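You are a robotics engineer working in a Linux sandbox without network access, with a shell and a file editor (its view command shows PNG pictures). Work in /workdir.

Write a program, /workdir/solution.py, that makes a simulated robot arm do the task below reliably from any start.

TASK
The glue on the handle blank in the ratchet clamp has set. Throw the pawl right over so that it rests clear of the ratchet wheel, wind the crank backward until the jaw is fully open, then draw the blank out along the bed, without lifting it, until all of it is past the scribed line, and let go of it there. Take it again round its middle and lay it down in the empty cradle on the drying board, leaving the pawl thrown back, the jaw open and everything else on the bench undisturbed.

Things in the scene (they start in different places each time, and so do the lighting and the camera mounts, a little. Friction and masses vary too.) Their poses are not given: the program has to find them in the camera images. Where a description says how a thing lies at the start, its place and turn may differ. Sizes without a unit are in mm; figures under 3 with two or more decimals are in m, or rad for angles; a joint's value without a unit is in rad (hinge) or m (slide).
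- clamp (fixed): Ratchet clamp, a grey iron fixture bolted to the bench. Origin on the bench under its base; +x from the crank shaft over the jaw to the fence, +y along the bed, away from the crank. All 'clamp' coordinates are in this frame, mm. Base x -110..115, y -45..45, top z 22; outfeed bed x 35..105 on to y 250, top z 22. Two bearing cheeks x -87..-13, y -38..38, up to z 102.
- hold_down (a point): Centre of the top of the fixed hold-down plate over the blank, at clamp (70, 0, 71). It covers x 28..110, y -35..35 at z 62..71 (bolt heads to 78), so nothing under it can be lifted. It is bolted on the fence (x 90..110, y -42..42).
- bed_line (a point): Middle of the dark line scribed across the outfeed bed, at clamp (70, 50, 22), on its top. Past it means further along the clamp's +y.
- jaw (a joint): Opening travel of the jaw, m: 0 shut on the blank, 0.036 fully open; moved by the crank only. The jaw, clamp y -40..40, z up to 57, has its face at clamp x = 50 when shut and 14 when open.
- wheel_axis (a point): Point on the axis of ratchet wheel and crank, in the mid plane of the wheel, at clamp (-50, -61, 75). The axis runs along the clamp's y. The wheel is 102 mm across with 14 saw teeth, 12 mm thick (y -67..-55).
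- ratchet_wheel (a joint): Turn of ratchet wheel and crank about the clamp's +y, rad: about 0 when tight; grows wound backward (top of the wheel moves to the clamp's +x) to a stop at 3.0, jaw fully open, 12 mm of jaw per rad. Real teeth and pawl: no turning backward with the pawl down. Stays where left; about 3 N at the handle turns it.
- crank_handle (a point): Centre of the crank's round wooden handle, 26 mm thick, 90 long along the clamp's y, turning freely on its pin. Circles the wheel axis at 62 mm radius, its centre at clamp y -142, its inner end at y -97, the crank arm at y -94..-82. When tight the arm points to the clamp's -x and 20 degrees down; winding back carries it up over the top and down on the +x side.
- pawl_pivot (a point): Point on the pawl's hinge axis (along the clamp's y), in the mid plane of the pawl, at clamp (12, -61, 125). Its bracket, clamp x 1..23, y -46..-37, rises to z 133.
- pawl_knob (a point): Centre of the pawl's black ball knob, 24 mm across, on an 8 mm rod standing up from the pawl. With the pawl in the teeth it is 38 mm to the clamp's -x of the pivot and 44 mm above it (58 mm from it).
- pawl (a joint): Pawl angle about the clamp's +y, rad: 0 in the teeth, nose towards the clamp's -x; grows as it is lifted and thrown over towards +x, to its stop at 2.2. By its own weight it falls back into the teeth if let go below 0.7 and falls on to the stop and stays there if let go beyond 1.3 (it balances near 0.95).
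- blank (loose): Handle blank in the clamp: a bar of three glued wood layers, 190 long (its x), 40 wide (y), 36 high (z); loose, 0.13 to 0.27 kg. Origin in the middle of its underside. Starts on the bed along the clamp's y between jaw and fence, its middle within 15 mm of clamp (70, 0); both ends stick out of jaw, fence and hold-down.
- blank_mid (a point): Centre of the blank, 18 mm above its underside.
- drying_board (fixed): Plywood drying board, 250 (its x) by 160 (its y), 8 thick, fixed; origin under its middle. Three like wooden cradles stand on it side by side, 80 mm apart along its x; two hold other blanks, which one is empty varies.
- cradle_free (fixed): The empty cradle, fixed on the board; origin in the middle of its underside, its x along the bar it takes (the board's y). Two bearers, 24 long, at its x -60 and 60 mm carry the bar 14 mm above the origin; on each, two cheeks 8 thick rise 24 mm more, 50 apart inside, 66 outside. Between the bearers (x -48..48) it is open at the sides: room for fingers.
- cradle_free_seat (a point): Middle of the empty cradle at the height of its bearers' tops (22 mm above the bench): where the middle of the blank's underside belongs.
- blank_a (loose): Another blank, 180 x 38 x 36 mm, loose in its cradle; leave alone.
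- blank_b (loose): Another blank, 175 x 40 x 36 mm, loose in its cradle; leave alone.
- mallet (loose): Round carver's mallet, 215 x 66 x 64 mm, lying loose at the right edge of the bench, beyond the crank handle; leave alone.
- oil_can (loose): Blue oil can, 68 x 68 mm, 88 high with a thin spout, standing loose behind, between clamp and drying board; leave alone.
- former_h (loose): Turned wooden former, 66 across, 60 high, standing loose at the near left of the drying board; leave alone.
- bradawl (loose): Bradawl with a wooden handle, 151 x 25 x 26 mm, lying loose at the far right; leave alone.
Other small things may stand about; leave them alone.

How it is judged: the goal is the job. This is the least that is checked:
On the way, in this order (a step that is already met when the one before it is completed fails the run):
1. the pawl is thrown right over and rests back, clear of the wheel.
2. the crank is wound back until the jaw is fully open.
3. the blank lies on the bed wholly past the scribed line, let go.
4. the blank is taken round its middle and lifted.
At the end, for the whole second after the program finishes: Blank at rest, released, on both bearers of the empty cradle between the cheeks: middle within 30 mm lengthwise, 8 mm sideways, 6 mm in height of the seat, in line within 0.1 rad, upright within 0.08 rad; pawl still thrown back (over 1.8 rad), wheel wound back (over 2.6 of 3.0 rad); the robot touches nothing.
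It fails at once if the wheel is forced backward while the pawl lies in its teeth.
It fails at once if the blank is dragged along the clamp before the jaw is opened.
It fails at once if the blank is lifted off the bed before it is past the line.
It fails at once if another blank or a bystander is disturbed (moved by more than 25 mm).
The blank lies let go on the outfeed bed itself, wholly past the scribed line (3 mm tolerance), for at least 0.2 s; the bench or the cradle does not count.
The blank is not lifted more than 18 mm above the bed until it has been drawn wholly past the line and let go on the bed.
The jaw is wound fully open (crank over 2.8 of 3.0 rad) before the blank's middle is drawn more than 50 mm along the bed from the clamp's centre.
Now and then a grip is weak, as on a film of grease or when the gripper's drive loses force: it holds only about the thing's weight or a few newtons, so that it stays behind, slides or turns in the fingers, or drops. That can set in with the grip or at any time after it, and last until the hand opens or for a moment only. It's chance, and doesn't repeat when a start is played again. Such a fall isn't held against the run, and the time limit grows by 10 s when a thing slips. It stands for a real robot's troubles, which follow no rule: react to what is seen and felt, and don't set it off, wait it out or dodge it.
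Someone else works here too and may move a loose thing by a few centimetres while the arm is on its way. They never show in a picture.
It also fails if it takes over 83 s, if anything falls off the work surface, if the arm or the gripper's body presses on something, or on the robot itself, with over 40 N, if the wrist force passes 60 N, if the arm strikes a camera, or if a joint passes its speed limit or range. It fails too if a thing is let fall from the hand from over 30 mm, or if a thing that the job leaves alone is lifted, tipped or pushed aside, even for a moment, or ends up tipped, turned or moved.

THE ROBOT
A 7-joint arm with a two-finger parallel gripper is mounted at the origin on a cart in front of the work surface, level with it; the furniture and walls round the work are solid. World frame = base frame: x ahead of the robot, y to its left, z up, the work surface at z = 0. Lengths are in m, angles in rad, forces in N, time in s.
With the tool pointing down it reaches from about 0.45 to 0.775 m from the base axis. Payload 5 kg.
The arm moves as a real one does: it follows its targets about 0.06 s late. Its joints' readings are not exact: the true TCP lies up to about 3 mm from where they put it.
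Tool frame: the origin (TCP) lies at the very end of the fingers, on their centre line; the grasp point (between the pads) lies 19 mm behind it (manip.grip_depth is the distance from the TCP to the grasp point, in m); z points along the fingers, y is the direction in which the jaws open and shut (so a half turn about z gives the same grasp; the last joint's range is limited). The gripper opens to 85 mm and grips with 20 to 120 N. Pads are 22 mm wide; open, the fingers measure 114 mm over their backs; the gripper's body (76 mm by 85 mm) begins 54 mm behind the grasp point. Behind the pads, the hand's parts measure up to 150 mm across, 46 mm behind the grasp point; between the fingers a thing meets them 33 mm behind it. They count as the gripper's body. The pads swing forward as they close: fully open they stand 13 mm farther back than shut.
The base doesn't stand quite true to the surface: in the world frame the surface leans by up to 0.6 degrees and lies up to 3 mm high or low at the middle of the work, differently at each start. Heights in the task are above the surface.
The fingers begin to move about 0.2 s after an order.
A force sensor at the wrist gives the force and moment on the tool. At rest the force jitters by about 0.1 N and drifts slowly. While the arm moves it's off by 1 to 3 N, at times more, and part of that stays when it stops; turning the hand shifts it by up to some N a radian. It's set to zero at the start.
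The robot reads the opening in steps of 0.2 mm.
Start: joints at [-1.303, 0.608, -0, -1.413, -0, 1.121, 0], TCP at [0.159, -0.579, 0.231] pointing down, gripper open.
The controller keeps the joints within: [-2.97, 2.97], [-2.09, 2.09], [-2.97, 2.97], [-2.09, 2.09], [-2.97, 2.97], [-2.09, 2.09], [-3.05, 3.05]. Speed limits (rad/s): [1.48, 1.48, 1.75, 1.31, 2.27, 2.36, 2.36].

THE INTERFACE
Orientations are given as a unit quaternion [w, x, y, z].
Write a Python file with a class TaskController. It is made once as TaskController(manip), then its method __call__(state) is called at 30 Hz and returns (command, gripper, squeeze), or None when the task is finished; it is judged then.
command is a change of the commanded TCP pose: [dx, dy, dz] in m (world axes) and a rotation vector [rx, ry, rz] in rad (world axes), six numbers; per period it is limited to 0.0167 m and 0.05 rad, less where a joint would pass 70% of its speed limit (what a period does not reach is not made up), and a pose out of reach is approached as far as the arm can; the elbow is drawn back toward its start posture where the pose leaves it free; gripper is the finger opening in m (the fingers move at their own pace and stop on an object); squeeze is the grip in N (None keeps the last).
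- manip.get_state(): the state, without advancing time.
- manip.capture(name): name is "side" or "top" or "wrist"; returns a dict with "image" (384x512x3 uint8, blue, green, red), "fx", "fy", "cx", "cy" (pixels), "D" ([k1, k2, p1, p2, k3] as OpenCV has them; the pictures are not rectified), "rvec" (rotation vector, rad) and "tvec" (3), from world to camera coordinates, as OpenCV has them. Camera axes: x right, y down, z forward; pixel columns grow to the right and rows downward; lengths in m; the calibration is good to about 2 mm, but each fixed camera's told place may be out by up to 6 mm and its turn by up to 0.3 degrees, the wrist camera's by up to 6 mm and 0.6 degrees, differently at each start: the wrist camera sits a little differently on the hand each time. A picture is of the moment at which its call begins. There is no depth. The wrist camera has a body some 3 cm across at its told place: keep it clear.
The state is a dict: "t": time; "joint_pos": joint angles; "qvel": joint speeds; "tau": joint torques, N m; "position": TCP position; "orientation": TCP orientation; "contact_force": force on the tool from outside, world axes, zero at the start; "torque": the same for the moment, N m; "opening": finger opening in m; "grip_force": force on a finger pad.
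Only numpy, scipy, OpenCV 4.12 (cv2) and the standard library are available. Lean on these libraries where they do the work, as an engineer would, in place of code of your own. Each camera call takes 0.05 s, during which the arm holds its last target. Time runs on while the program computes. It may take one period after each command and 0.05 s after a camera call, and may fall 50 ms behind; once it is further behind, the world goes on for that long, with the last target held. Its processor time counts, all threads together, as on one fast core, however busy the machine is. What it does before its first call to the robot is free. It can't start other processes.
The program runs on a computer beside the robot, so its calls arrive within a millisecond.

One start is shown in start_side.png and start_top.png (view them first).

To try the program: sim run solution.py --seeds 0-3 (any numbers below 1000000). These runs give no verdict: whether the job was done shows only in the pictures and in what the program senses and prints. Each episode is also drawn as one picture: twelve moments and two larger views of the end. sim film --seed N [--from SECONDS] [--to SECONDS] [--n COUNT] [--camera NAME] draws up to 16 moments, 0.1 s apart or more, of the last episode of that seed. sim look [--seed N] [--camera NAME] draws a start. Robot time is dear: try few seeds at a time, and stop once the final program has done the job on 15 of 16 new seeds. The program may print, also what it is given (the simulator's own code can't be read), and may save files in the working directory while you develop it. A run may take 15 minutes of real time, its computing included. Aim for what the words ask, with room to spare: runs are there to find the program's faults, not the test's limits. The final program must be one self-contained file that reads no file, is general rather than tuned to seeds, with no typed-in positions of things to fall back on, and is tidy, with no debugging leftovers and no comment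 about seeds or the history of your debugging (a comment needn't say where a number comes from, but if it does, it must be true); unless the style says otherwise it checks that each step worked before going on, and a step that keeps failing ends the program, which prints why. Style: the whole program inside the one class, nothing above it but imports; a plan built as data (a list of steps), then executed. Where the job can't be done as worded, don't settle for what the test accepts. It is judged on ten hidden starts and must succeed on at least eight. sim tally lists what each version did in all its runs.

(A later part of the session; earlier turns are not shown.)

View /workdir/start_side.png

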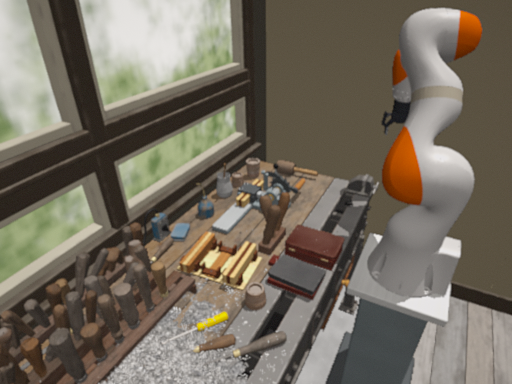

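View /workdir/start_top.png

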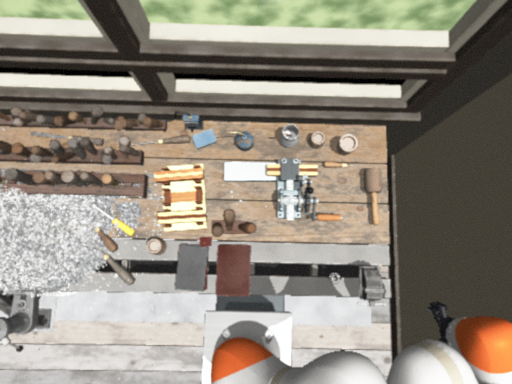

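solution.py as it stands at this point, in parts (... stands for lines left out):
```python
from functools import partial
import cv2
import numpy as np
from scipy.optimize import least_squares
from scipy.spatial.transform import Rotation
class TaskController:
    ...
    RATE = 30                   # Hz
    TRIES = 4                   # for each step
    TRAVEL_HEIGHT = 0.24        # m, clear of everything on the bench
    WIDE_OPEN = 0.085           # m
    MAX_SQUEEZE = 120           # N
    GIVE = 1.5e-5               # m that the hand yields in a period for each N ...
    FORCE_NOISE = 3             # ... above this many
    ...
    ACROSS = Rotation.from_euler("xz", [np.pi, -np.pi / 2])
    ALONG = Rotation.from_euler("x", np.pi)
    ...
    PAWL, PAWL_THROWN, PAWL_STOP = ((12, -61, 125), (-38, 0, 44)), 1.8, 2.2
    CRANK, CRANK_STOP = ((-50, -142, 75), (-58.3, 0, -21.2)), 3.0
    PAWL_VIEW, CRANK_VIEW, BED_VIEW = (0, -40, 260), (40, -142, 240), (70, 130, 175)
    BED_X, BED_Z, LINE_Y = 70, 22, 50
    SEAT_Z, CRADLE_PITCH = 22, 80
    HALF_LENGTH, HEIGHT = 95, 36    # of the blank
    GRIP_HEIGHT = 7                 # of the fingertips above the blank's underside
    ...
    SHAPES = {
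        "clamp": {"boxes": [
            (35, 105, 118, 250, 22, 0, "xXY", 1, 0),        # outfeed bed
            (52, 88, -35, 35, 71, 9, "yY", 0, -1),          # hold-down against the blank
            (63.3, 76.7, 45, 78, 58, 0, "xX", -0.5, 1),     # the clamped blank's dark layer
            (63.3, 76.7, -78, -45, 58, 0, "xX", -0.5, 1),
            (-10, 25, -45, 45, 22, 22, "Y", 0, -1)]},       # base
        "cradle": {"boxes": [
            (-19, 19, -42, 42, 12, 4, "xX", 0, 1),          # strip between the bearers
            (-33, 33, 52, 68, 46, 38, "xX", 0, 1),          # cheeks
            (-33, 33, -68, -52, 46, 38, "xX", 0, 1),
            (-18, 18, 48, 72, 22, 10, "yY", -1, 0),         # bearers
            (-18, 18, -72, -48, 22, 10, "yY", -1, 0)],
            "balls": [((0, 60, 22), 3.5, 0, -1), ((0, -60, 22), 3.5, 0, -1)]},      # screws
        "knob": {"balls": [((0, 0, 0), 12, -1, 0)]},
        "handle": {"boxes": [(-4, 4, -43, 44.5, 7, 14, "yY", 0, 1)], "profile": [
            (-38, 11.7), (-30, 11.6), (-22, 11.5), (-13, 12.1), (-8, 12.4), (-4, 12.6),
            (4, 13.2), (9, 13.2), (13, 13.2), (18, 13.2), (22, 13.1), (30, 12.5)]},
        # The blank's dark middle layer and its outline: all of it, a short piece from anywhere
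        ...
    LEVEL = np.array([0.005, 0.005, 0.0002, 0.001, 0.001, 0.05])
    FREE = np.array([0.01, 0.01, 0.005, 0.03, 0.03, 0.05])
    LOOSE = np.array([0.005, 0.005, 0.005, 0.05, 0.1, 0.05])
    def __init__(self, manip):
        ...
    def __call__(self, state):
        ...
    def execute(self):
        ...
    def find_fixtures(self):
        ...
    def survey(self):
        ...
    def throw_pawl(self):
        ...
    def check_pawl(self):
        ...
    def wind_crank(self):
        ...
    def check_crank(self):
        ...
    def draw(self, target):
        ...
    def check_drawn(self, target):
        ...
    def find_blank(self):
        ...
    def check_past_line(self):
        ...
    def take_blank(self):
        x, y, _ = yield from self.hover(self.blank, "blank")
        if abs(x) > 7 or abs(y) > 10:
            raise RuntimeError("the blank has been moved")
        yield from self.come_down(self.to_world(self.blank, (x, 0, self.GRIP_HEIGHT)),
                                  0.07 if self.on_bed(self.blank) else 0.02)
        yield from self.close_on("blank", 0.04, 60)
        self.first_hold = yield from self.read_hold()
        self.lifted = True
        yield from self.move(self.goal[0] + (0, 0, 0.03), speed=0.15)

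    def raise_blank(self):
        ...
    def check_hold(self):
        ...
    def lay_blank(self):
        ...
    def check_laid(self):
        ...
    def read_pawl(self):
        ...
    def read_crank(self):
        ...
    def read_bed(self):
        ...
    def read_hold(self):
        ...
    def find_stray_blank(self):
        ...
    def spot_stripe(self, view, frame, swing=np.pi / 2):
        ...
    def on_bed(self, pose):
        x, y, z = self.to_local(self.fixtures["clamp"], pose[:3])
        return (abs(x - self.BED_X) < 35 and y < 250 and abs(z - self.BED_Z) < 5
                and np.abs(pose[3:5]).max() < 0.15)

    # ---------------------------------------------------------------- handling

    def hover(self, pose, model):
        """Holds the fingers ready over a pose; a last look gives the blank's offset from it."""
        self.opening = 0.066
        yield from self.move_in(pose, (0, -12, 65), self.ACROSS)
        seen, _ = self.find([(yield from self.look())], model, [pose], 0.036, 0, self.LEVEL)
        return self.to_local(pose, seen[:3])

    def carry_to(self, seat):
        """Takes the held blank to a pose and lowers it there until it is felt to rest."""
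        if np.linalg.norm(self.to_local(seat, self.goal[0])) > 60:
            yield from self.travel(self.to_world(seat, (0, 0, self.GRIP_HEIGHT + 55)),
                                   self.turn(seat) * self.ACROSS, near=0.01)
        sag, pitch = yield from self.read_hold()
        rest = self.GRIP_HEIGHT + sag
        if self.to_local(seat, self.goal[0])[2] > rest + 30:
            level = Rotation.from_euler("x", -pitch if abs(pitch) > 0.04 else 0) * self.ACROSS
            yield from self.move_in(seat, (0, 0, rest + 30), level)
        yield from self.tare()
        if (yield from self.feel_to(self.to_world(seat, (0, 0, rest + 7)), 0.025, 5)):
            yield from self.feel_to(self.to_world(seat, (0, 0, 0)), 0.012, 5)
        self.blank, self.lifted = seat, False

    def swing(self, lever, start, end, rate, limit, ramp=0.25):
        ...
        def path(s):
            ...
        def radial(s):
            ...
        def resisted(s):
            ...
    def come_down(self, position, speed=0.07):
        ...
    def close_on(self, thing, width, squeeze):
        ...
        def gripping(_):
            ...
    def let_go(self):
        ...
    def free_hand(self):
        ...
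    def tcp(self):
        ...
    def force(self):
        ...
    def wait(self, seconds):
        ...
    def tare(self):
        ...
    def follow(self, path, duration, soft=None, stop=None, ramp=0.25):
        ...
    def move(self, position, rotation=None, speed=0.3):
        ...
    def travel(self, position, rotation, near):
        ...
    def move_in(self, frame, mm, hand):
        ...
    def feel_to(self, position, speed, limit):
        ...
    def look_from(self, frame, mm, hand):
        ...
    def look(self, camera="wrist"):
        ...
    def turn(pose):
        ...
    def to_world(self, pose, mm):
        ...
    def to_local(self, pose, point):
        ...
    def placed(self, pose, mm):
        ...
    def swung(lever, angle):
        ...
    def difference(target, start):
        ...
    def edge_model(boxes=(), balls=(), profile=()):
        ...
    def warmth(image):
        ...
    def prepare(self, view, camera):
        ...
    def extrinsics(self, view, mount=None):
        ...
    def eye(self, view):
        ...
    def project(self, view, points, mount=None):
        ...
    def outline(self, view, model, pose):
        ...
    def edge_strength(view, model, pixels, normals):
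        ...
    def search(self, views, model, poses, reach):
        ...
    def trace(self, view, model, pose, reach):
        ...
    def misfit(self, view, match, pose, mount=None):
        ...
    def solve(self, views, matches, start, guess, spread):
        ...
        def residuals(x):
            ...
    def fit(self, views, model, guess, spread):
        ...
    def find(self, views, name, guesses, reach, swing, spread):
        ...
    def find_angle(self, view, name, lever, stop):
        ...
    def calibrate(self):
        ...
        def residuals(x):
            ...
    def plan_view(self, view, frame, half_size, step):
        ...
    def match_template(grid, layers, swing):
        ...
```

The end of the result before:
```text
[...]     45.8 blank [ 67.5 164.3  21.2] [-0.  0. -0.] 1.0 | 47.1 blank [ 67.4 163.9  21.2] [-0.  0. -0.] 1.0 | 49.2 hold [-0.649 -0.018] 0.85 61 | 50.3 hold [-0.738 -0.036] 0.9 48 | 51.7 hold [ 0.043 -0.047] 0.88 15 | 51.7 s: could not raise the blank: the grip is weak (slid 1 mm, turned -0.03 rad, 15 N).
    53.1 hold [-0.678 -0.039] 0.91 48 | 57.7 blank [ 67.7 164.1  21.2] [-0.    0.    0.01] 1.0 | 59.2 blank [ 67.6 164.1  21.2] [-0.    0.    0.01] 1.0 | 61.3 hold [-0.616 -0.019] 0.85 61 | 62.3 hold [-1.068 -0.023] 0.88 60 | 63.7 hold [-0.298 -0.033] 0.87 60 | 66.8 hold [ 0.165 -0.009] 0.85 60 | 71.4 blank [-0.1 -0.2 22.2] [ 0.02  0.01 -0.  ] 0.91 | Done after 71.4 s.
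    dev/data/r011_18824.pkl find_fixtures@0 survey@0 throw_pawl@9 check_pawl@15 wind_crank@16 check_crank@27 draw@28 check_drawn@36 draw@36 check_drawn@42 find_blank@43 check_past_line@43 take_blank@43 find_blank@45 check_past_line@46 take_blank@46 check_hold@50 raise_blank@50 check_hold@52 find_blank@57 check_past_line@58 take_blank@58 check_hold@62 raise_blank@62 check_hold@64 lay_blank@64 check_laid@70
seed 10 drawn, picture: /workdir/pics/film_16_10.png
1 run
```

```bash
cd /workdir; python3 - <<'E'
s=open('solution.py').read()
def rep(a,b,n=1):
    global s
    assert s.count(a)==n,(a,s.count(a))
    s=s.replace(a,b)
rep('''    def hover(self, pose, model):''','''    def hover(self, pose, model, back=0):''')
rep("(0, -12, 65)","(0, -back, 65)")
rep('''self.hover(self.blank, "blank")''','''self.hover(self.blank, "blank", back=18)   # its near end in view''')
rep("abs(pitch) > 0.04 else","abs(pitch) > 0.07 else")
open('solution.py','w').write(s)
E
sed -n 1,470p solution.py; awk 'length>104' solution.py; wc -l solution.py
```

```text
from functools import partial

import cv2
import numpy as np
from scipy.optimize import least_squares
from scipy.spatial.transform import Rotation


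class TaskController:
    """Frees the blank from the ratchet clamp and lays it in the empty cradle.

    A pose is [x, y, z, pitch, roll, yaw] in the world (m, rad). The frames of clamp, cradle and
    blank all have y along the blank and z up; places within such a frame are written in mm.
    Whatever takes time is a generator that yields once a control period. A step that goes wrong
    raises RuntimeError with the reason.
    """

    RATE = 30                   # Hz
    TRIES = 4                   # for each step
    TRAVEL_HEIGHT = 0.24        # m, clear of everything on the bench
    WIDE_OPEN = 0.085           # m
    MAX_SQUEEZE = 120           # N
    GIVE = 1.5e-5               # m that the hand yields in a period for each N ...
    FORCE_NOISE = 3             # ... above this many

    # Hand pointing down, with the jaws across the blank (camera to -y) or along it (camera to +x).
    ACROSS = Rotation.from_euler("xz", [np.pi, -np.pi / 2])
    ALONG = Rotation.from_euler("x", np.pi)

    # In the clamp's frame: the levers as (pivot, arm at angle 0), and where to look at things from.
    PAWL, PAWL_THROWN, PAWL_STOP = ((12, -61, 125), (-38, 0, 44)), 1.8, 2.2
    CRANK, CRANK_STOP = ((-50, -142, 75), (-58.3, 0, -21.2)), 3.0
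    PAWL_VIEW, CRANK_VIEW, BED_VIEW = (0, -40, 260), (40, -142, 240), (70, 130, 175)
    BED_X, BED_Z, LINE_Y = 70, 22, 50
    SEAT_Z, CRADLE_PITCH = 22, 80
    HALF_LENGTH, HEIGHT = 95, 36    # of the blank
    GRIP_HEIGHT = 7                 # of the fingertips above the blank's underside

    # Edge models. A box is (x0, x1, y0, y1, top, depth, sides, brighter, warmer): at the named
    # sides (lower case for the low one) the inside is brighter or warmer than the outside, by the
    # given sign. A ball is (centre, radius, brighter, warmer). A profile lists (y, radius) of a
    # turned wooden piece.
    SHAPES = {
        "clamp": {"boxes": [
            (35, 105, 118, 250, 22, 0, "xXY", 1, 0),        # outfeed bed
            (52, 88, -35, 35, 71, 9, "yY", 0, -1),          # hold-down against the blank
            (63.3, 76.7, 45, 78, 58, 0, "xX", -0.5, 1),     # the clamped blank's dark layer
            (63.3, 76.7, -78, -45, 58, 0, "xX", -0.5, 1),
            (-10, 25, -45, 45, 22, 22, "Y", 0, -1)]},       # base
        "cradle": {"boxes": [
            (-19, 19, -42, 42, 12, 4, "xX", 0, 1),          # strip between the bearers
            (-33, 33, 52, 68, 46, 38, "xX", 0, 1),          # cheeks
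            (-33, 33, -68, -52, 46, 38, "xX", 0, 1),
            (-18, 18, 48, 72, 22, 10, "yY", -1, 0),         # bearers
            (-18, 18, -72, -48, 22, 10, "yY", -1, 0)],
            "balls": [((0, 60, 22), 3.5, 0, -1), ((0, -60, 22), 3.5, 0, -1)]},      # screws
        "knob": {"balls": [((0, 0, 0), 12, -1, 0)]},
        "handle": {"boxes": [(-4, 4, -43, 44.5, 7, 14, "yY", 0, 1)], "profile": [
            (-38, 11.7), (-30, 11.6), (-22, 11.5), (-13, 12.1), (-8, 12.4), (-4, 12.6),
            (4, 13.2), (9, 13.2), (13, 13.2), (18, 13.2), (22, 13.1), (30, 12.5)]},
        # The blank's dark middle layer and its outline: all of it, a short piece from anywhere
        # along it, and the half that the camera sees while it is held.
        "blank": {"boxes": [(-6.7, 6.7, -93, 93, 36, 0, "xX", -0.5, 1),
                            (-20, 20, -95, 95, 36, 36, "xXyY", 0, 1)]},
        "piece": {"boxes": [(-6.7, 6.7, -18, 10, 36, 0, "xX", -0.5, 1),
                            (-20, 20, -18, 10, 36, 36, "xX", 0, 1)]},
        "tail": {"boxes": [(-6.7, 6.7, -85, 0, 36, 0, "xX", -0.5, 1),
                           (-20, 20, -85, -10, 36, 0, "xX", 0, 1)]},
        # The top of the dark layer alone, about its own middle.
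        "stripe": {"boxes": [(-6.7, 6.7, -65, 65, 0, 0, "xX", -0.5, 1)]},
    }

    # How far a fit may be expected to move a pose: of a thing at a known height and tilt, of one
    # that is about level, and of one that may lie anyhow.
    LEVEL = np.array([0.005, 0.005, 0.0002, 0.001, 0.001, 0.05])
    FREE = np.array([0.01, 0.01, 0.005, 0.03, 0.03, 0.05])
    LOOSE = np.array([0.005, 0.005, 0.005, 0.05, 0.1, 0.05])

    def __init__(self, manip):
        self.manip = manip
        self.models = {name: self.edge_model(**shape) for name, shape in self.SHAPES.items()}
        self.mount = np.zeros(6)        # correction to the wrist camera's told place and turn
        self.fixtures = {}              # poses of clamp and cradle
        self.sightings = []             # edges of the fixtures found in wrist pictures
        self.blank = None               # pose in which the blank last lay
        self.held = None                # (name, opening) of what is gripped
        self.first_hold = None          # how the blank sat in the fingers before it was lifted
        self.lifted = False             # the blank has been lifted and not yet set down
        self.state = None
        self.goal = self.sent = None    # TCP (position, rotation): wanted, and commanded so far
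        self.opening, self.squeeze = self.WIDE_OPEN, 20
        self.force_zero = np.zeros(3)

        # The blank is drawn in two strokes, which keeps the hand off the far end of the bed and
        # what stands about there.
        half_out, past_line = 78, self.LINE_Y + 18 + self.HALF_LENGTH
        # Each step: name, action, check, and how many steps to go back if either of them fails.
        self.plan = [
            ("find the fixtures", self.find_fixtures, None, 0),
            ("survey the bench", self.survey, None, 0),
            ("throw the pawl", self.throw_pawl, self.check_pawl, 0),
            ("wind the crank", self.wind_crank, self.check_crank, 0),
            ("draw the blank half out", partial(self.draw, half_out),
             partial(self.check_drawn, half_out), 0),
            ("draw the blank past the line", partial(self.draw, past_line),
             partial(self.check_drawn, past_line), 0),
            ("find the blank", self.find_blank, None, 0),
            ("get the blank past the line", None, self.check_past_line, 2),
            ("take the blank", self.take_blank, self.check_hold, 2),
            ("raise the blank", self.raise_blank, self.check_hold, 3),
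            ("lay the blank in the cradle", self.lay_blank, self.check_laid, 4),
        ]
        self.program = self.execute()

    def __call__(self, state):
        self.state = state
        if self.goal is None:
            self.goal = self.sent = self.tcp()
        if next(self.program, "finished") == "finished":
            return None
        shift, turn = self.difference(self.goal, self.sent)
        self.sent = self.goal
        return np.r_[shift, turn], self.opening, self.squeeze

    def execute(self):
        failures = [0] * len(self.plan)
        index, troubled = 0, False
        while index < len(self.plan):
            name, action, check, back = self.plan[index]
            try:
                if troubled:
                    yield from self.free_hand()
                for part in filter(None, (action, check)):
                    yield from part()
                index, troubled = index + 1, False
            except RuntimeError as trouble:
                print(f"{self.state['t']:.1f} s: could not {name}: {trouble}.")
                failures[index] += 1
                if failures[index] == self.TRIES:
                    print(f"Giving up: failed {self.TRIES} times to {name}.")
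                    return
                index, troubled = index - back, True
        print(f"Done after {self.state['t']:.1f} s.")

    # ---------------------------------------------------------------- the steps

    def find_fixtures(self):
        """Rough poses of the clamp and the empty cradle, from the top camera."""
        view = yield from self.look("top")
        image, grid = self.plan_view(view, np.array([0.6, 0, 0.03, 0, 0, 0]), (300, 600), 5)
        blue, red = image[..., 0], image[..., 2]
        bench = float(np.median(red))
        metal = np.clip((image.min(axis=2) / bench - 0.8) / 0.4, 0, 1)
        wood = np.clip((red - blue - 15) / 20, 0, 1) * np.clip((red - bench) / (250 - bench), 0, 1)
        warmth = np.clip(self.warmth(image), 0, 0.8)
        templates = {
            "clamp": [
                (metal, [(35, 105, 115, 250, 1), (15, 33, 60, 250, -0.3), (107, 125, 60, 250, -0.3),
                         (35, 105, 252, 272, -0.3), (42, 100, -32, 32, -0.5),
                         (-105, -10, -42, 42, 0.5), (-105, 10, 50, 75, -0.3)]),
                (wood, [(55, 95, -80, -45, 0.5), (55, 95, 45, 80, 0.5)])],
            "cradle": [
                (wood, [(-42, 42, -46, 46, 1.5), (-32, 32, 50, 70, -0.5), (-32, 32, -70, -50, -0.5)]),
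                (warmth, [(-18, 18, -70, 70, 2), (24, 42, -44, 44, -1), (-42, -24, -44, 44, -1)])],
        }
        for name, layers in templates.items():
            self.fixtures[name], score = self.match_template(grid, layers, 0.8)
            if score < 0.7:
                raise RuntimeError(f"the top camera does not show the {name}")

    def survey(self):
        """Wrist pictures with the hand turned and tilted, which also calibrate the camera's mount."""
        tilted = Rotation.from_euler("x", -0.45) * self.ACROSS
        stations = [
            ("clamp", (30, -20, 280), self.ACROSS, 0.036, 0.16),
            ("cradle", (20, 10, 250), self.ACROSS, 0.04, 0.36),
            ("clamp", (70, 150, 250), tilted, 0.016, 0.04),
            ("clamp", self.PAWL_VIEW, self.ALONG, 0.016, 0.04),
        ]
        self.sightings = []
        for name, place, hand, reach, swing in stations:
            view = yield from self.look_from(self.fixtures[name], place, hand)
            self.fixtures[name], matches = self.find([view], name, [self.fixtures[name]],
                                                     reach, swing, self.FREE)
            self.sightings.append((name, view, matches[0]))
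            self.calibrate()

    def throw_pawl(self):
        """Pinches the knob along the hinge and carries it well past the balance."""
        clamp = self.fixtures["clamp"]
        angle = max(0, (yield from self.read_pawl()))
        if angle > self.PAWL_THROWN:
            return
        self.opening = 0.06
        grip = self.swung(self.PAWL, angle) - (0, 0, 12)
        yield from self.move_in(clamp, grip + (0, 0, 40), self.ALONG)
        yield from self.come_down(self.to_world(clamp, grip))
        yield from self.close_on("knob", 0.024, 25)
        yield from self.swing(self.PAWL, angle, 1.85, rate=0.9, limit=35, ramp=0.6)
        yield from self.let_go()

    def check_pawl(self):
        angle = yield from self.read_pawl()
        if angle < self.PAWL_THROWN:
            raise RuntimeError(f"the pawl rests at {angle:.2f} rad")

    def wind_crank(self):
        """Carries the handle round its circle, the last bit slowly until the stop is felt."""
        clamp = self.fixtures["clamp"]
        angle = yield from self.read_crank()
        self.opening = 0.06
        grip = self.swung(self.CRANK, angle) - (0, 0, 18)
        yield from self.move_in(clamp, grip + (0, 0, 42), self.ACROSS)
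        yield from self.come_down(self.to_world(clamp, grip))
        yield from self.close_on("handle", 0.026, 40)
        near_stop = max(angle, self.CRANK_STOP - 0.15)
        if (yield from self.swing(self.CRANK, angle, near_stop, rate=0.9, limit=20)):
            yield from self.swing(self.CRANK, near_stop, self.CRANK_STOP + 0.3, rate=0.2, limit=10)
        yield from self.let_go()

    def check_crank(self):
        angle = yield from self.read_crank()
        if angle < self.CRANK_STOP - 0.12:
            raise RuntimeError(f"the crank stands at {angle:.2f} rad")

    def draw(self, target):
        """Takes the blank just outside the clamp and slides its middle to y = target."""
        clamp = self.fixtures["clamp"]
        middle = yield from self.read_bed()
        if middle > target - 6:
            return
        grip = np.clip(70, middle - self.HALF_LENGTH + 20, middle + self.HALF_LENGTH - 17)
        if grip < 56:
            raise RuntimeError("too little of the blank sticks out of the clamp")
        pose = self.placed(clamp, (self.BED_X, grip, self.BED_Z))
        x, _, _ = yield from self.hover(pose, "piece")
        if abs(x) > 5:
            yield from self.move(self.goal[0] + self.turn(clamp).apply([x / 1000, 0, 0]))
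        yield from self.come_down(self.to_world(pose, (x, 0, self.GRIP_HEIGHT)))
        yield from self.close_on("blank", 0.04, 40)
        start = self.goal[0]
        shift = self.turn(clamp).apply([-3 - x, target - middle, 0]) / 1000     # just off the fence
        across_bed = self.turn(clamp).apply([[1, 0, 0], [0, 0, 1]])
        drawn = yield from self.follow(lambda s: start + s * shift, np.linalg.norm(shift) / 0.09,
                                       soft=lambda s: across_bed,
                                       stop=lambda s: np.linalg.norm(self.force()) > 25)
        if not drawn:
            raise RuntimeError("the blank jams")
        yield from self.let_go()

    def check_drawn(self, target):
        middle = yield from self.read_bed()
        if middle < target - 10:
            raise RuntimeError(f"the blank has stayed {target - middle:.0f} mm behind")
        self.blank = self.placed(self.fixtures["clamp"], (self.BED_X, middle, self.BED_Z))

    def find_blank(self):
        """One picture does for a blank left on the bed; anywhere else its height is not known."""
        known, self.blank = self.blank, None
        if known is not None and self.on_bed(known) and not self.lifted:
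            view = yield from self.look_from(known, (0, -20, 150), self.ACROSS)
            self.blank, _ = self.find([view], "blank", [known], 0.05, 0.3, self.LEVEL)
        else:
            self.lifted = False
            self.blank = yield from self.find_stray_blank()

    def check_past_line(self):
        yield
        corners = self.to_world(self.blank, [(x, -self.HALF_LENGTH, 0) for x in (-20, 20)])
        rear = self.to_local(self.fixtures["clamp"], corners)[:, 1].min()
        if self.on_bed(self.blank) and rear < self.LINE_Y + 3:
            raise RuntimeError(f"its end is at y = {rear:.0f} mm")

    def take_blank(self):
        x, y, _ = yield from self.hover(self.blank, "blank", back=18)   # its near end in view
        if abs(x) > 7 or abs(y) > 10:
            raise RuntimeError("the blank has been moved")
        yield from self.come_down(self.to_world(self.blank, (x, 0, self.GRIP_HEIGHT)),
                                  0.07 if self.on_bed(self.blank) else 0.02)
        yield from self.close_on("blank", 0.04, 60)
        self.first_hold = yield from self.read_hold()
        self.lifted = True
        yield from self.move(self.goal[0] + (0, 0, 0.03), speed=0.15)

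    def raise_blank(self):
        yield from self.move(np.r_[self.goal[0][:2], self.TRAVEL_HEIGHT])

    def check_hold(self):
        sag, pitch = (yield from self.read_hold()) - self.first_hold
        if sag > 4 or abs(pitch) > 0.1 or self.state["grip_force"] < 30:
            raise RuntimeError(f"the grip is weak (slid {sag:.0f} mm, turned {pitch:.2f} rad, "
                               f"{self.state['grip_force']:.0f} N)")

    def lay_blank(self):
        yield from self.carry_to(self.placed(self.fixtures["cradle"], (0, 0, self.SEAT_Z)))
        yield from self.let_go()

    def check_laid(self):
        seat = self.placed(self.fixtures["cradle"], (0, 0, self.SEAT_Z))
        view = yield from self.look_from(seat, (0, -15, 190), self.ACROSS)
        pose, _ = self.find([view], "blank", [seat], 0.04, 0.12, self.FREE)
        shift, turn = self.to_local(seat, pose[:3]), pose[3:] - seat[3:]
        if np.any(np.abs(shift) > (7, 20, 10)) or np.any(np.abs(turn) > (0.07, 0.15, 0.09)):
            raise RuntimeError(f"it lies {shift.round()} mm and {turn.round(2)} rad off the seat")

    # ---------------------------------------------------------------- looking at the work

    def read_pawl(self):
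        view = yield from self.look_from(self.fixtures["clamp"], self.PAWL_VIEW, self.ALONG)
        return self.find_angle(view, "knob", self.PAWL, self.PAWL_STOP)

    def read_crank(self):
        view = yield from self.look_from(self.fixtures["clamp"], self.CRANK_VIEW, self.ACROSS)
        return self.find_angle(view, "handle", self.CRANK, self.CRANK_STOP)

    def read_bed(self):
        """The clamp y of the blank's middle, from how much of the grey bed its wood hides."""
        clamp = self.fixtures["clamp"]
        view = yield from self.look_from(clamp, self.BED_VIEW, self.ACROSS)
        bed = self.placed(clamp, (self.BED_X, 145, self.BED_Z))
        image, grid = self.plan_view(view, bed, (32, 101), 1)
        warmth = self.warmth(image)
        hidden = np.mean(warmth > np.percentile(warmth, 10) + 0.2, axis=1) > 0.3
        ys = self.to_local(clamp, grid[:, 0])[hidden, 1]
        if len(ys) < 15:
            raise RuntimeError("the blank is not to be seen on the bed")
        if hidden[-1]:                                      # the front end is beyond the bed's
            return ys[0] + self.HALF_LENGTH
        _, eye_y, eye_z = self.to_local(clamp, self.eye(view))
        front = ys[-1] - (ys[-1] - eye_y) * self.HEIGHT / (eye_z - self.BED_Z)
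        return front - self.HALF_LENGTH

    def read_hold(self):
        """How far the held blank has slid down (mm) and turned (rad) between the fingers."""
        view = yield from self.look()
        position, rotation = self.tcp()
        hand = np.r_[position, (rotation * self.ACROSS.inv()).as_euler("yxz")[[1, 0, 2]]]
        guesses = [self.placed(hand, (0, 0, -self.GRIP_HEIGHT - sag)) + (0, 0, 0, pitch, 0, 0)
                   for sag in range(-9, 28, 3) for pitch in np.arange(-0.3, 0.31, 0.05)]
        pose, _ = self.find([view], "tail", guesses, 0, 0, (0.001, 0.001, 0.005, 0.05, 0.005, 0.01))
        return np.array([-self.GRIP_HEIGHT - self.to_local(hand, pose[:3])[2], pose[3] - hand[3]])

    def find_stray_blank(self):
        """The pose of a blank that has fallen below the hand, from two pictures side by side."""
        below = np.r_[self.goal[0][:2], np.zeros(4)]
        stripe = self.spot_stripe((yield from self.look_from(below, (0, -40, 300), self.ACROSS)), below)
        station, views, matches = stripe * (1, 1, 0, 0, 0, 1), [], []
        for side in (-70, 30):
            views.append((yield from self.look_from(station, (side, -25, 270), self.ACROSS)))
            stripe = self.spot_stripe(views[-1], station, 0.2)
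            guesses = [stripe + (0, 0, 0, 0, roll, 0) for roll in (-0.9, -0.6, 0, 0.6, 0.9)]
            matches += self.find(views[-1:], "stripe", guesses, 0.008, 0.06, self.LOOSE)[1]
        stripe = self.solve(views, matches, stripe, stripe, 10 * self.LOOSE)
        guesses = [self.placed(np.r_[stripe[:4], roll, stripe[5]], (0, along, -self.HEIGHT))
                   for roll in np.arange(-0.9, 0.91, 0.1) for along in range(-39, 40, 3)]
        pose, _ = self.find(views, "blank", guesses, 0, 0, self.LOOSE)
        if not -0.008 < pose[2] < 0.1 or np.abs(pose[3:5]).max() > 0.7:
            raise RuntimeError("it lies in a way in which it cannot be taken")
        if self.on_bed(pose):
            x, y, _ = self.to_local(self.fixtures["clamp"], pose[:3])
            pose[:5] = self.placed(self.fixtures["clamp"], (x, y, self.BED_Z))[:5]
        return pose

    def spot_stripe(self, view, frame, swing=np.pi / 2):
        """The rough pose of the blank's dark layer, within swing (rad) of the frame's direction."""
        image, grid = self.plan_view(view, self.placed(frame, (0, 0, 60)), (200, 240), 2.5)
        warmth = self.warmth(image)
        brown = warmth - 0.4 * np.log(image.mean(axis=2) + 8)
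        wooden = cv2.erode(np.uint8(cv2.blur(warmth, (2, 2)) > 0.15), np.ones((3, 3)))
        stripes = wooden * np.clip(brown - cv2.blur(brown, (13, 13)), -0.2, 0.25)
        x, y, _ = np.abs(self.to_local(self.fixtures["cradle"], grid.reshape(-1, 3))).T
        for cradle in (1, 2):                               # leave out the other blanks
            occupied = (np.abs(x - cradle * self.CRADLE_PITCH) < 14) & (y < 100)
            stripes[occupied.reshape(stripes.shape)] = 0
        pose, _ = self.match_template(grid, [(stripes, [
            (-5, 5, -95, 95, 1), (8, 16, -95, 95, -0.5), (-16, -8, -95, 95, -0.5)])], swing)
        pose[2], pose[5] = 0.06, pose[5] + frame[5]
        if swing > 1 and pose[5] < -0.9:                    # beyond the last joint's range
            pose[5] += np.pi
        return pose

    def on_bed(self, pose):
        x, y, z = self.to_local(self.fixtures["clamp"], pose[:3])
        return (abs(x - self.BED_X) < 35 and y < 250 and abs(z - self.BED_Z) < 5
                and np.abs(pose[3:5]).max() < 0.15)

    # ---------------------------------------------------------------- handling

    def hover(self, pose, model, back=0):
        """Holds the fingers ready over a pose; a last look gives the blank's offset from it."""
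        self.opening = 0.066
        yield from self.move_in(pose, (0, -back, 65), self.ACROSS)
        seen, _ = self.find([(yield from self.look())], model, [pose], 0.036, 0, self.LEVEL)
        return self.to_local(pose, seen[:3])

    def carry_to(self, seat):
        """Takes the held blank to a pose and lowers it there until it is felt to rest."""
        if np.linalg.norm(self.to_local(seat, self.goal[0])) > 60:
            yield from self.travel(self.to_world(seat, (0, 0, self.GRIP_HEIGHT + 55)),
                                   self.turn(seat) * self.ACROSS, near=0.01)
        sag, pitch = yield from self.read_hold()
        rest = self.GRIP_HEIGHT + sag
        if self.to_local(seat, self.goal[0])[2] > rest + 30:
            level = Rotation.from_euler("x", -pitch if abs(pitch) > 0.07 else 0) * self.ACROSS
            yield from self.move_in(seat, (0, 0, rest + 30), level)
        yield from self.tare()
        if (yield from self.feel_to(self.to_world(seat, (0, 0, rest + 7)), 0.025, 5)):
            yield from self.feel_to(self.to_world(seat, (0, 0, 0)), 0.012, 5)
        self.blank, self.lifted = seat, False

    def swing(self, lever, start, end, rate, limit, ramp=0.25):
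        """Carries a held lever round its axis, yielding across its path; False if it is stopped."""
        clamp = self.fixtures["clamp"]
        offset = self.goal[0] - self.to_world(clamp, self.swung(lever, start))
        axis = self.turn(clamp).apply([0, 1, 0])

        def path(s):
            return self.to_world(clamp, self.swung(lever, start + s * (end - start))) + offset

        def radial(s):
            arm = path(s) - offset - self.to_world(clamp, lever[0])
            return arm / np.linalg.norm(arm)

        def resisted(s):
            return self.force() @ np.cross(radial(s), axis) > limit or np.linalg.norm(self.force()) > 38

        return (yield from self.follow(path, (end - start) / rate, stop=resisted, ramp=ramp,
                                       soft=lambda s: np.array([radial(s), axis])))

    def come_down(self, position, speed=0.07):
        yield from self.tare()
        if not (yield from self.feel_to(position, speed, 8)):
            raise RuntimeError("the fingers have landed on something")

    def close_on(self, thing, width, squeeze):
        """Shuts the fingers gently, letting the thing centre the hand, and then squeezes."""
        self.squeeze = 20
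        jaw_axis = self.goal[1].apply([[0, 1, 0]])
        start, openings = self.goal[0], []

        def gripping(_):
            openings.append(self.state["opening"])
            self.opening = max(0.0, min(self.opening - 0.001, width + 0.008))
            stalled = len(openings) > 8 and np.ptp(openings[-4:]) < 0.0005
            return stalled and openings[-1] > self.opening + 0.01

        yield from self.follow(lambda s: start, 1.6, soft=lambda s: jaw_axis, stop=gripping)
        self.opening, self.squeeze = 0.0, squeeze
        yield from self.wait(0.25)
        opening = self.state["opening"]
        if abs(opening - width) > 0.005:
            raise RuntimeError(f"the fingers shut to {1000 * opening:.0f} mm, not on the {thing}")
        if self.state["grip_force"] < squeeze / 2:
            raise RuntimeError(f"the grip on the {thing} is weak ({self.state['grip_force']:.0f} N)")
        self.held = thing, opening

    def let_go(self):
        """Opens the fingers just clear of what they hold and draws them up off it."""
        self.held = None
        self.opening = min(self.WIDE_OPEN, max(self.state["opening"] + 0.018, 0.055))
        for _ in range(self.RATE):
            yield
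            if self.state["opening"] > self.opening - 0.003:
                break
        yield from self.move(self.goal[0] + (0, 0, 0.05))
        self.opening = self.WIDE_OPEN

    def free_hand(self):
        """After trouble: puts a lifted blank back where it lay, and gets the hand clear."""
        if self.held and self.lifted:
        result = least_squares(residuals, (start - guess) / spread, loss="soft_l1", ftol=1e-3, max_nfev=30)
805 solution.py
```

```bash
cd /workdir; python3 - <<'E'
s=open('solution.py').read()
def rep(a,b,n=1):
    global s
    assert s.count(a)==n,(a,s.count(a))
    s=s.replace(a,b)
rep('''        if swing > 1 and pose[5] < -0.9:                    # beyond the last joint's range
            pose[5] += np.pi
''','')
rep('''        stripe = self.spot_stripe((yield from self.look_from(below, (0, -40, 300), self.ACROSS)), below)
        station, views, matches = stripe * (1, 1, 0, 0, 0, 1), [], []
''','''        overview = yield from self.look_from(below, (0, -40, 300), self.ACROSS)
        station = self.spot_stripe(overview, below, np.pi / 2) * (1, 1, 0, 0, 0, 1)
        if station[5] < -0.9:                               # beyond the last joint's range
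            station[5] += np.pi
        views, matches = [], []
''')
rep("frame, swing=np.pi / 2)","frame, swing)")
rep('''        result = least_squares(residuals, (start - guess) / spread, loss="soft_l1", ftol=1e-3, max_nfev=30)''','''        result = least_squares(residuals, (start - guess) / spread,
                               loss="soft_l1", ftol=1e-3, max_nfev=30)''')
rep('''        image, grid = self.plan_view(view, np.array([0.6, 0, 0.03, 0, 0, 0]), (300, 600), 5)
''','''        within_reach = np.array([0.6, 0, 0.03, 0, 0, 0])
        image, grid = self.plan_view(view, within_reach, (300, 600), 5)
''')
rep('''        templates = {
''','''        # The clamp shows as a pale bed and base, a dark hold-down and the blank's two ends; the
        # empty cradle as a warm strip on the light board between two dark bearers.
        templates = {
''')
rep("# the front end is beyond the bed's","# the front end hides the bed's end")
rep('''        stations = [
''','''        # Each station: fixture, place, hand, and how far off (m, rad) the fixture may still be.
        stations = [
''')
open('solution.py','w').write(s)
E
sim run solution.py --seeds 200-203
```

```text
seed 200: ran (56.77 s, 0.97 s of it while the program computed)
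  peaks (forces smoothed over 0.04 s; joint_speed as a share of its limit): {'wrist_N': 18.89, 'joint_speed': 0.7}
  printed:
    Done after 55.4 s.
seed 201: ran (57.15 s, 1.08 s of it while the program computed)
  peaks (forces smoothed over 0.04 s; joint_speed as a share of its limit): {'wrist_N': 18.67, 'joint_speed': 0.7}
  printed:
    Done after 55.7 s.
seed 202: ran (57.15 s, 0.98 s of it while the program computed)
  peaks (forces smoothed over 0.04 s; joint_speed as a share of its limit): {'wrist_N': 20.98, 'joint_speed': 0.7}
  printed:
    Done after 55.8 s.
seed 203: ran (57.16 s, 1.09 s of it while the program computed)
  peaks (forces smoothed over 0.04 s; joint_speed as a share of its limit): {'wrist_N': 19.52, 'joint_speed': 0.7}
  printed:
    Done after 55.8 s.
seed 200 drawn, picture: /workdir/pics/film_20_200.png
seed 201 drawn, picture: /workdir/pics/film_20_201.png
seed 202 drawn, picture: /workdir/pics/film_20_202.png
seed 203 drawn, picture: /workdir/pics/film_20_203.png
4 run
```

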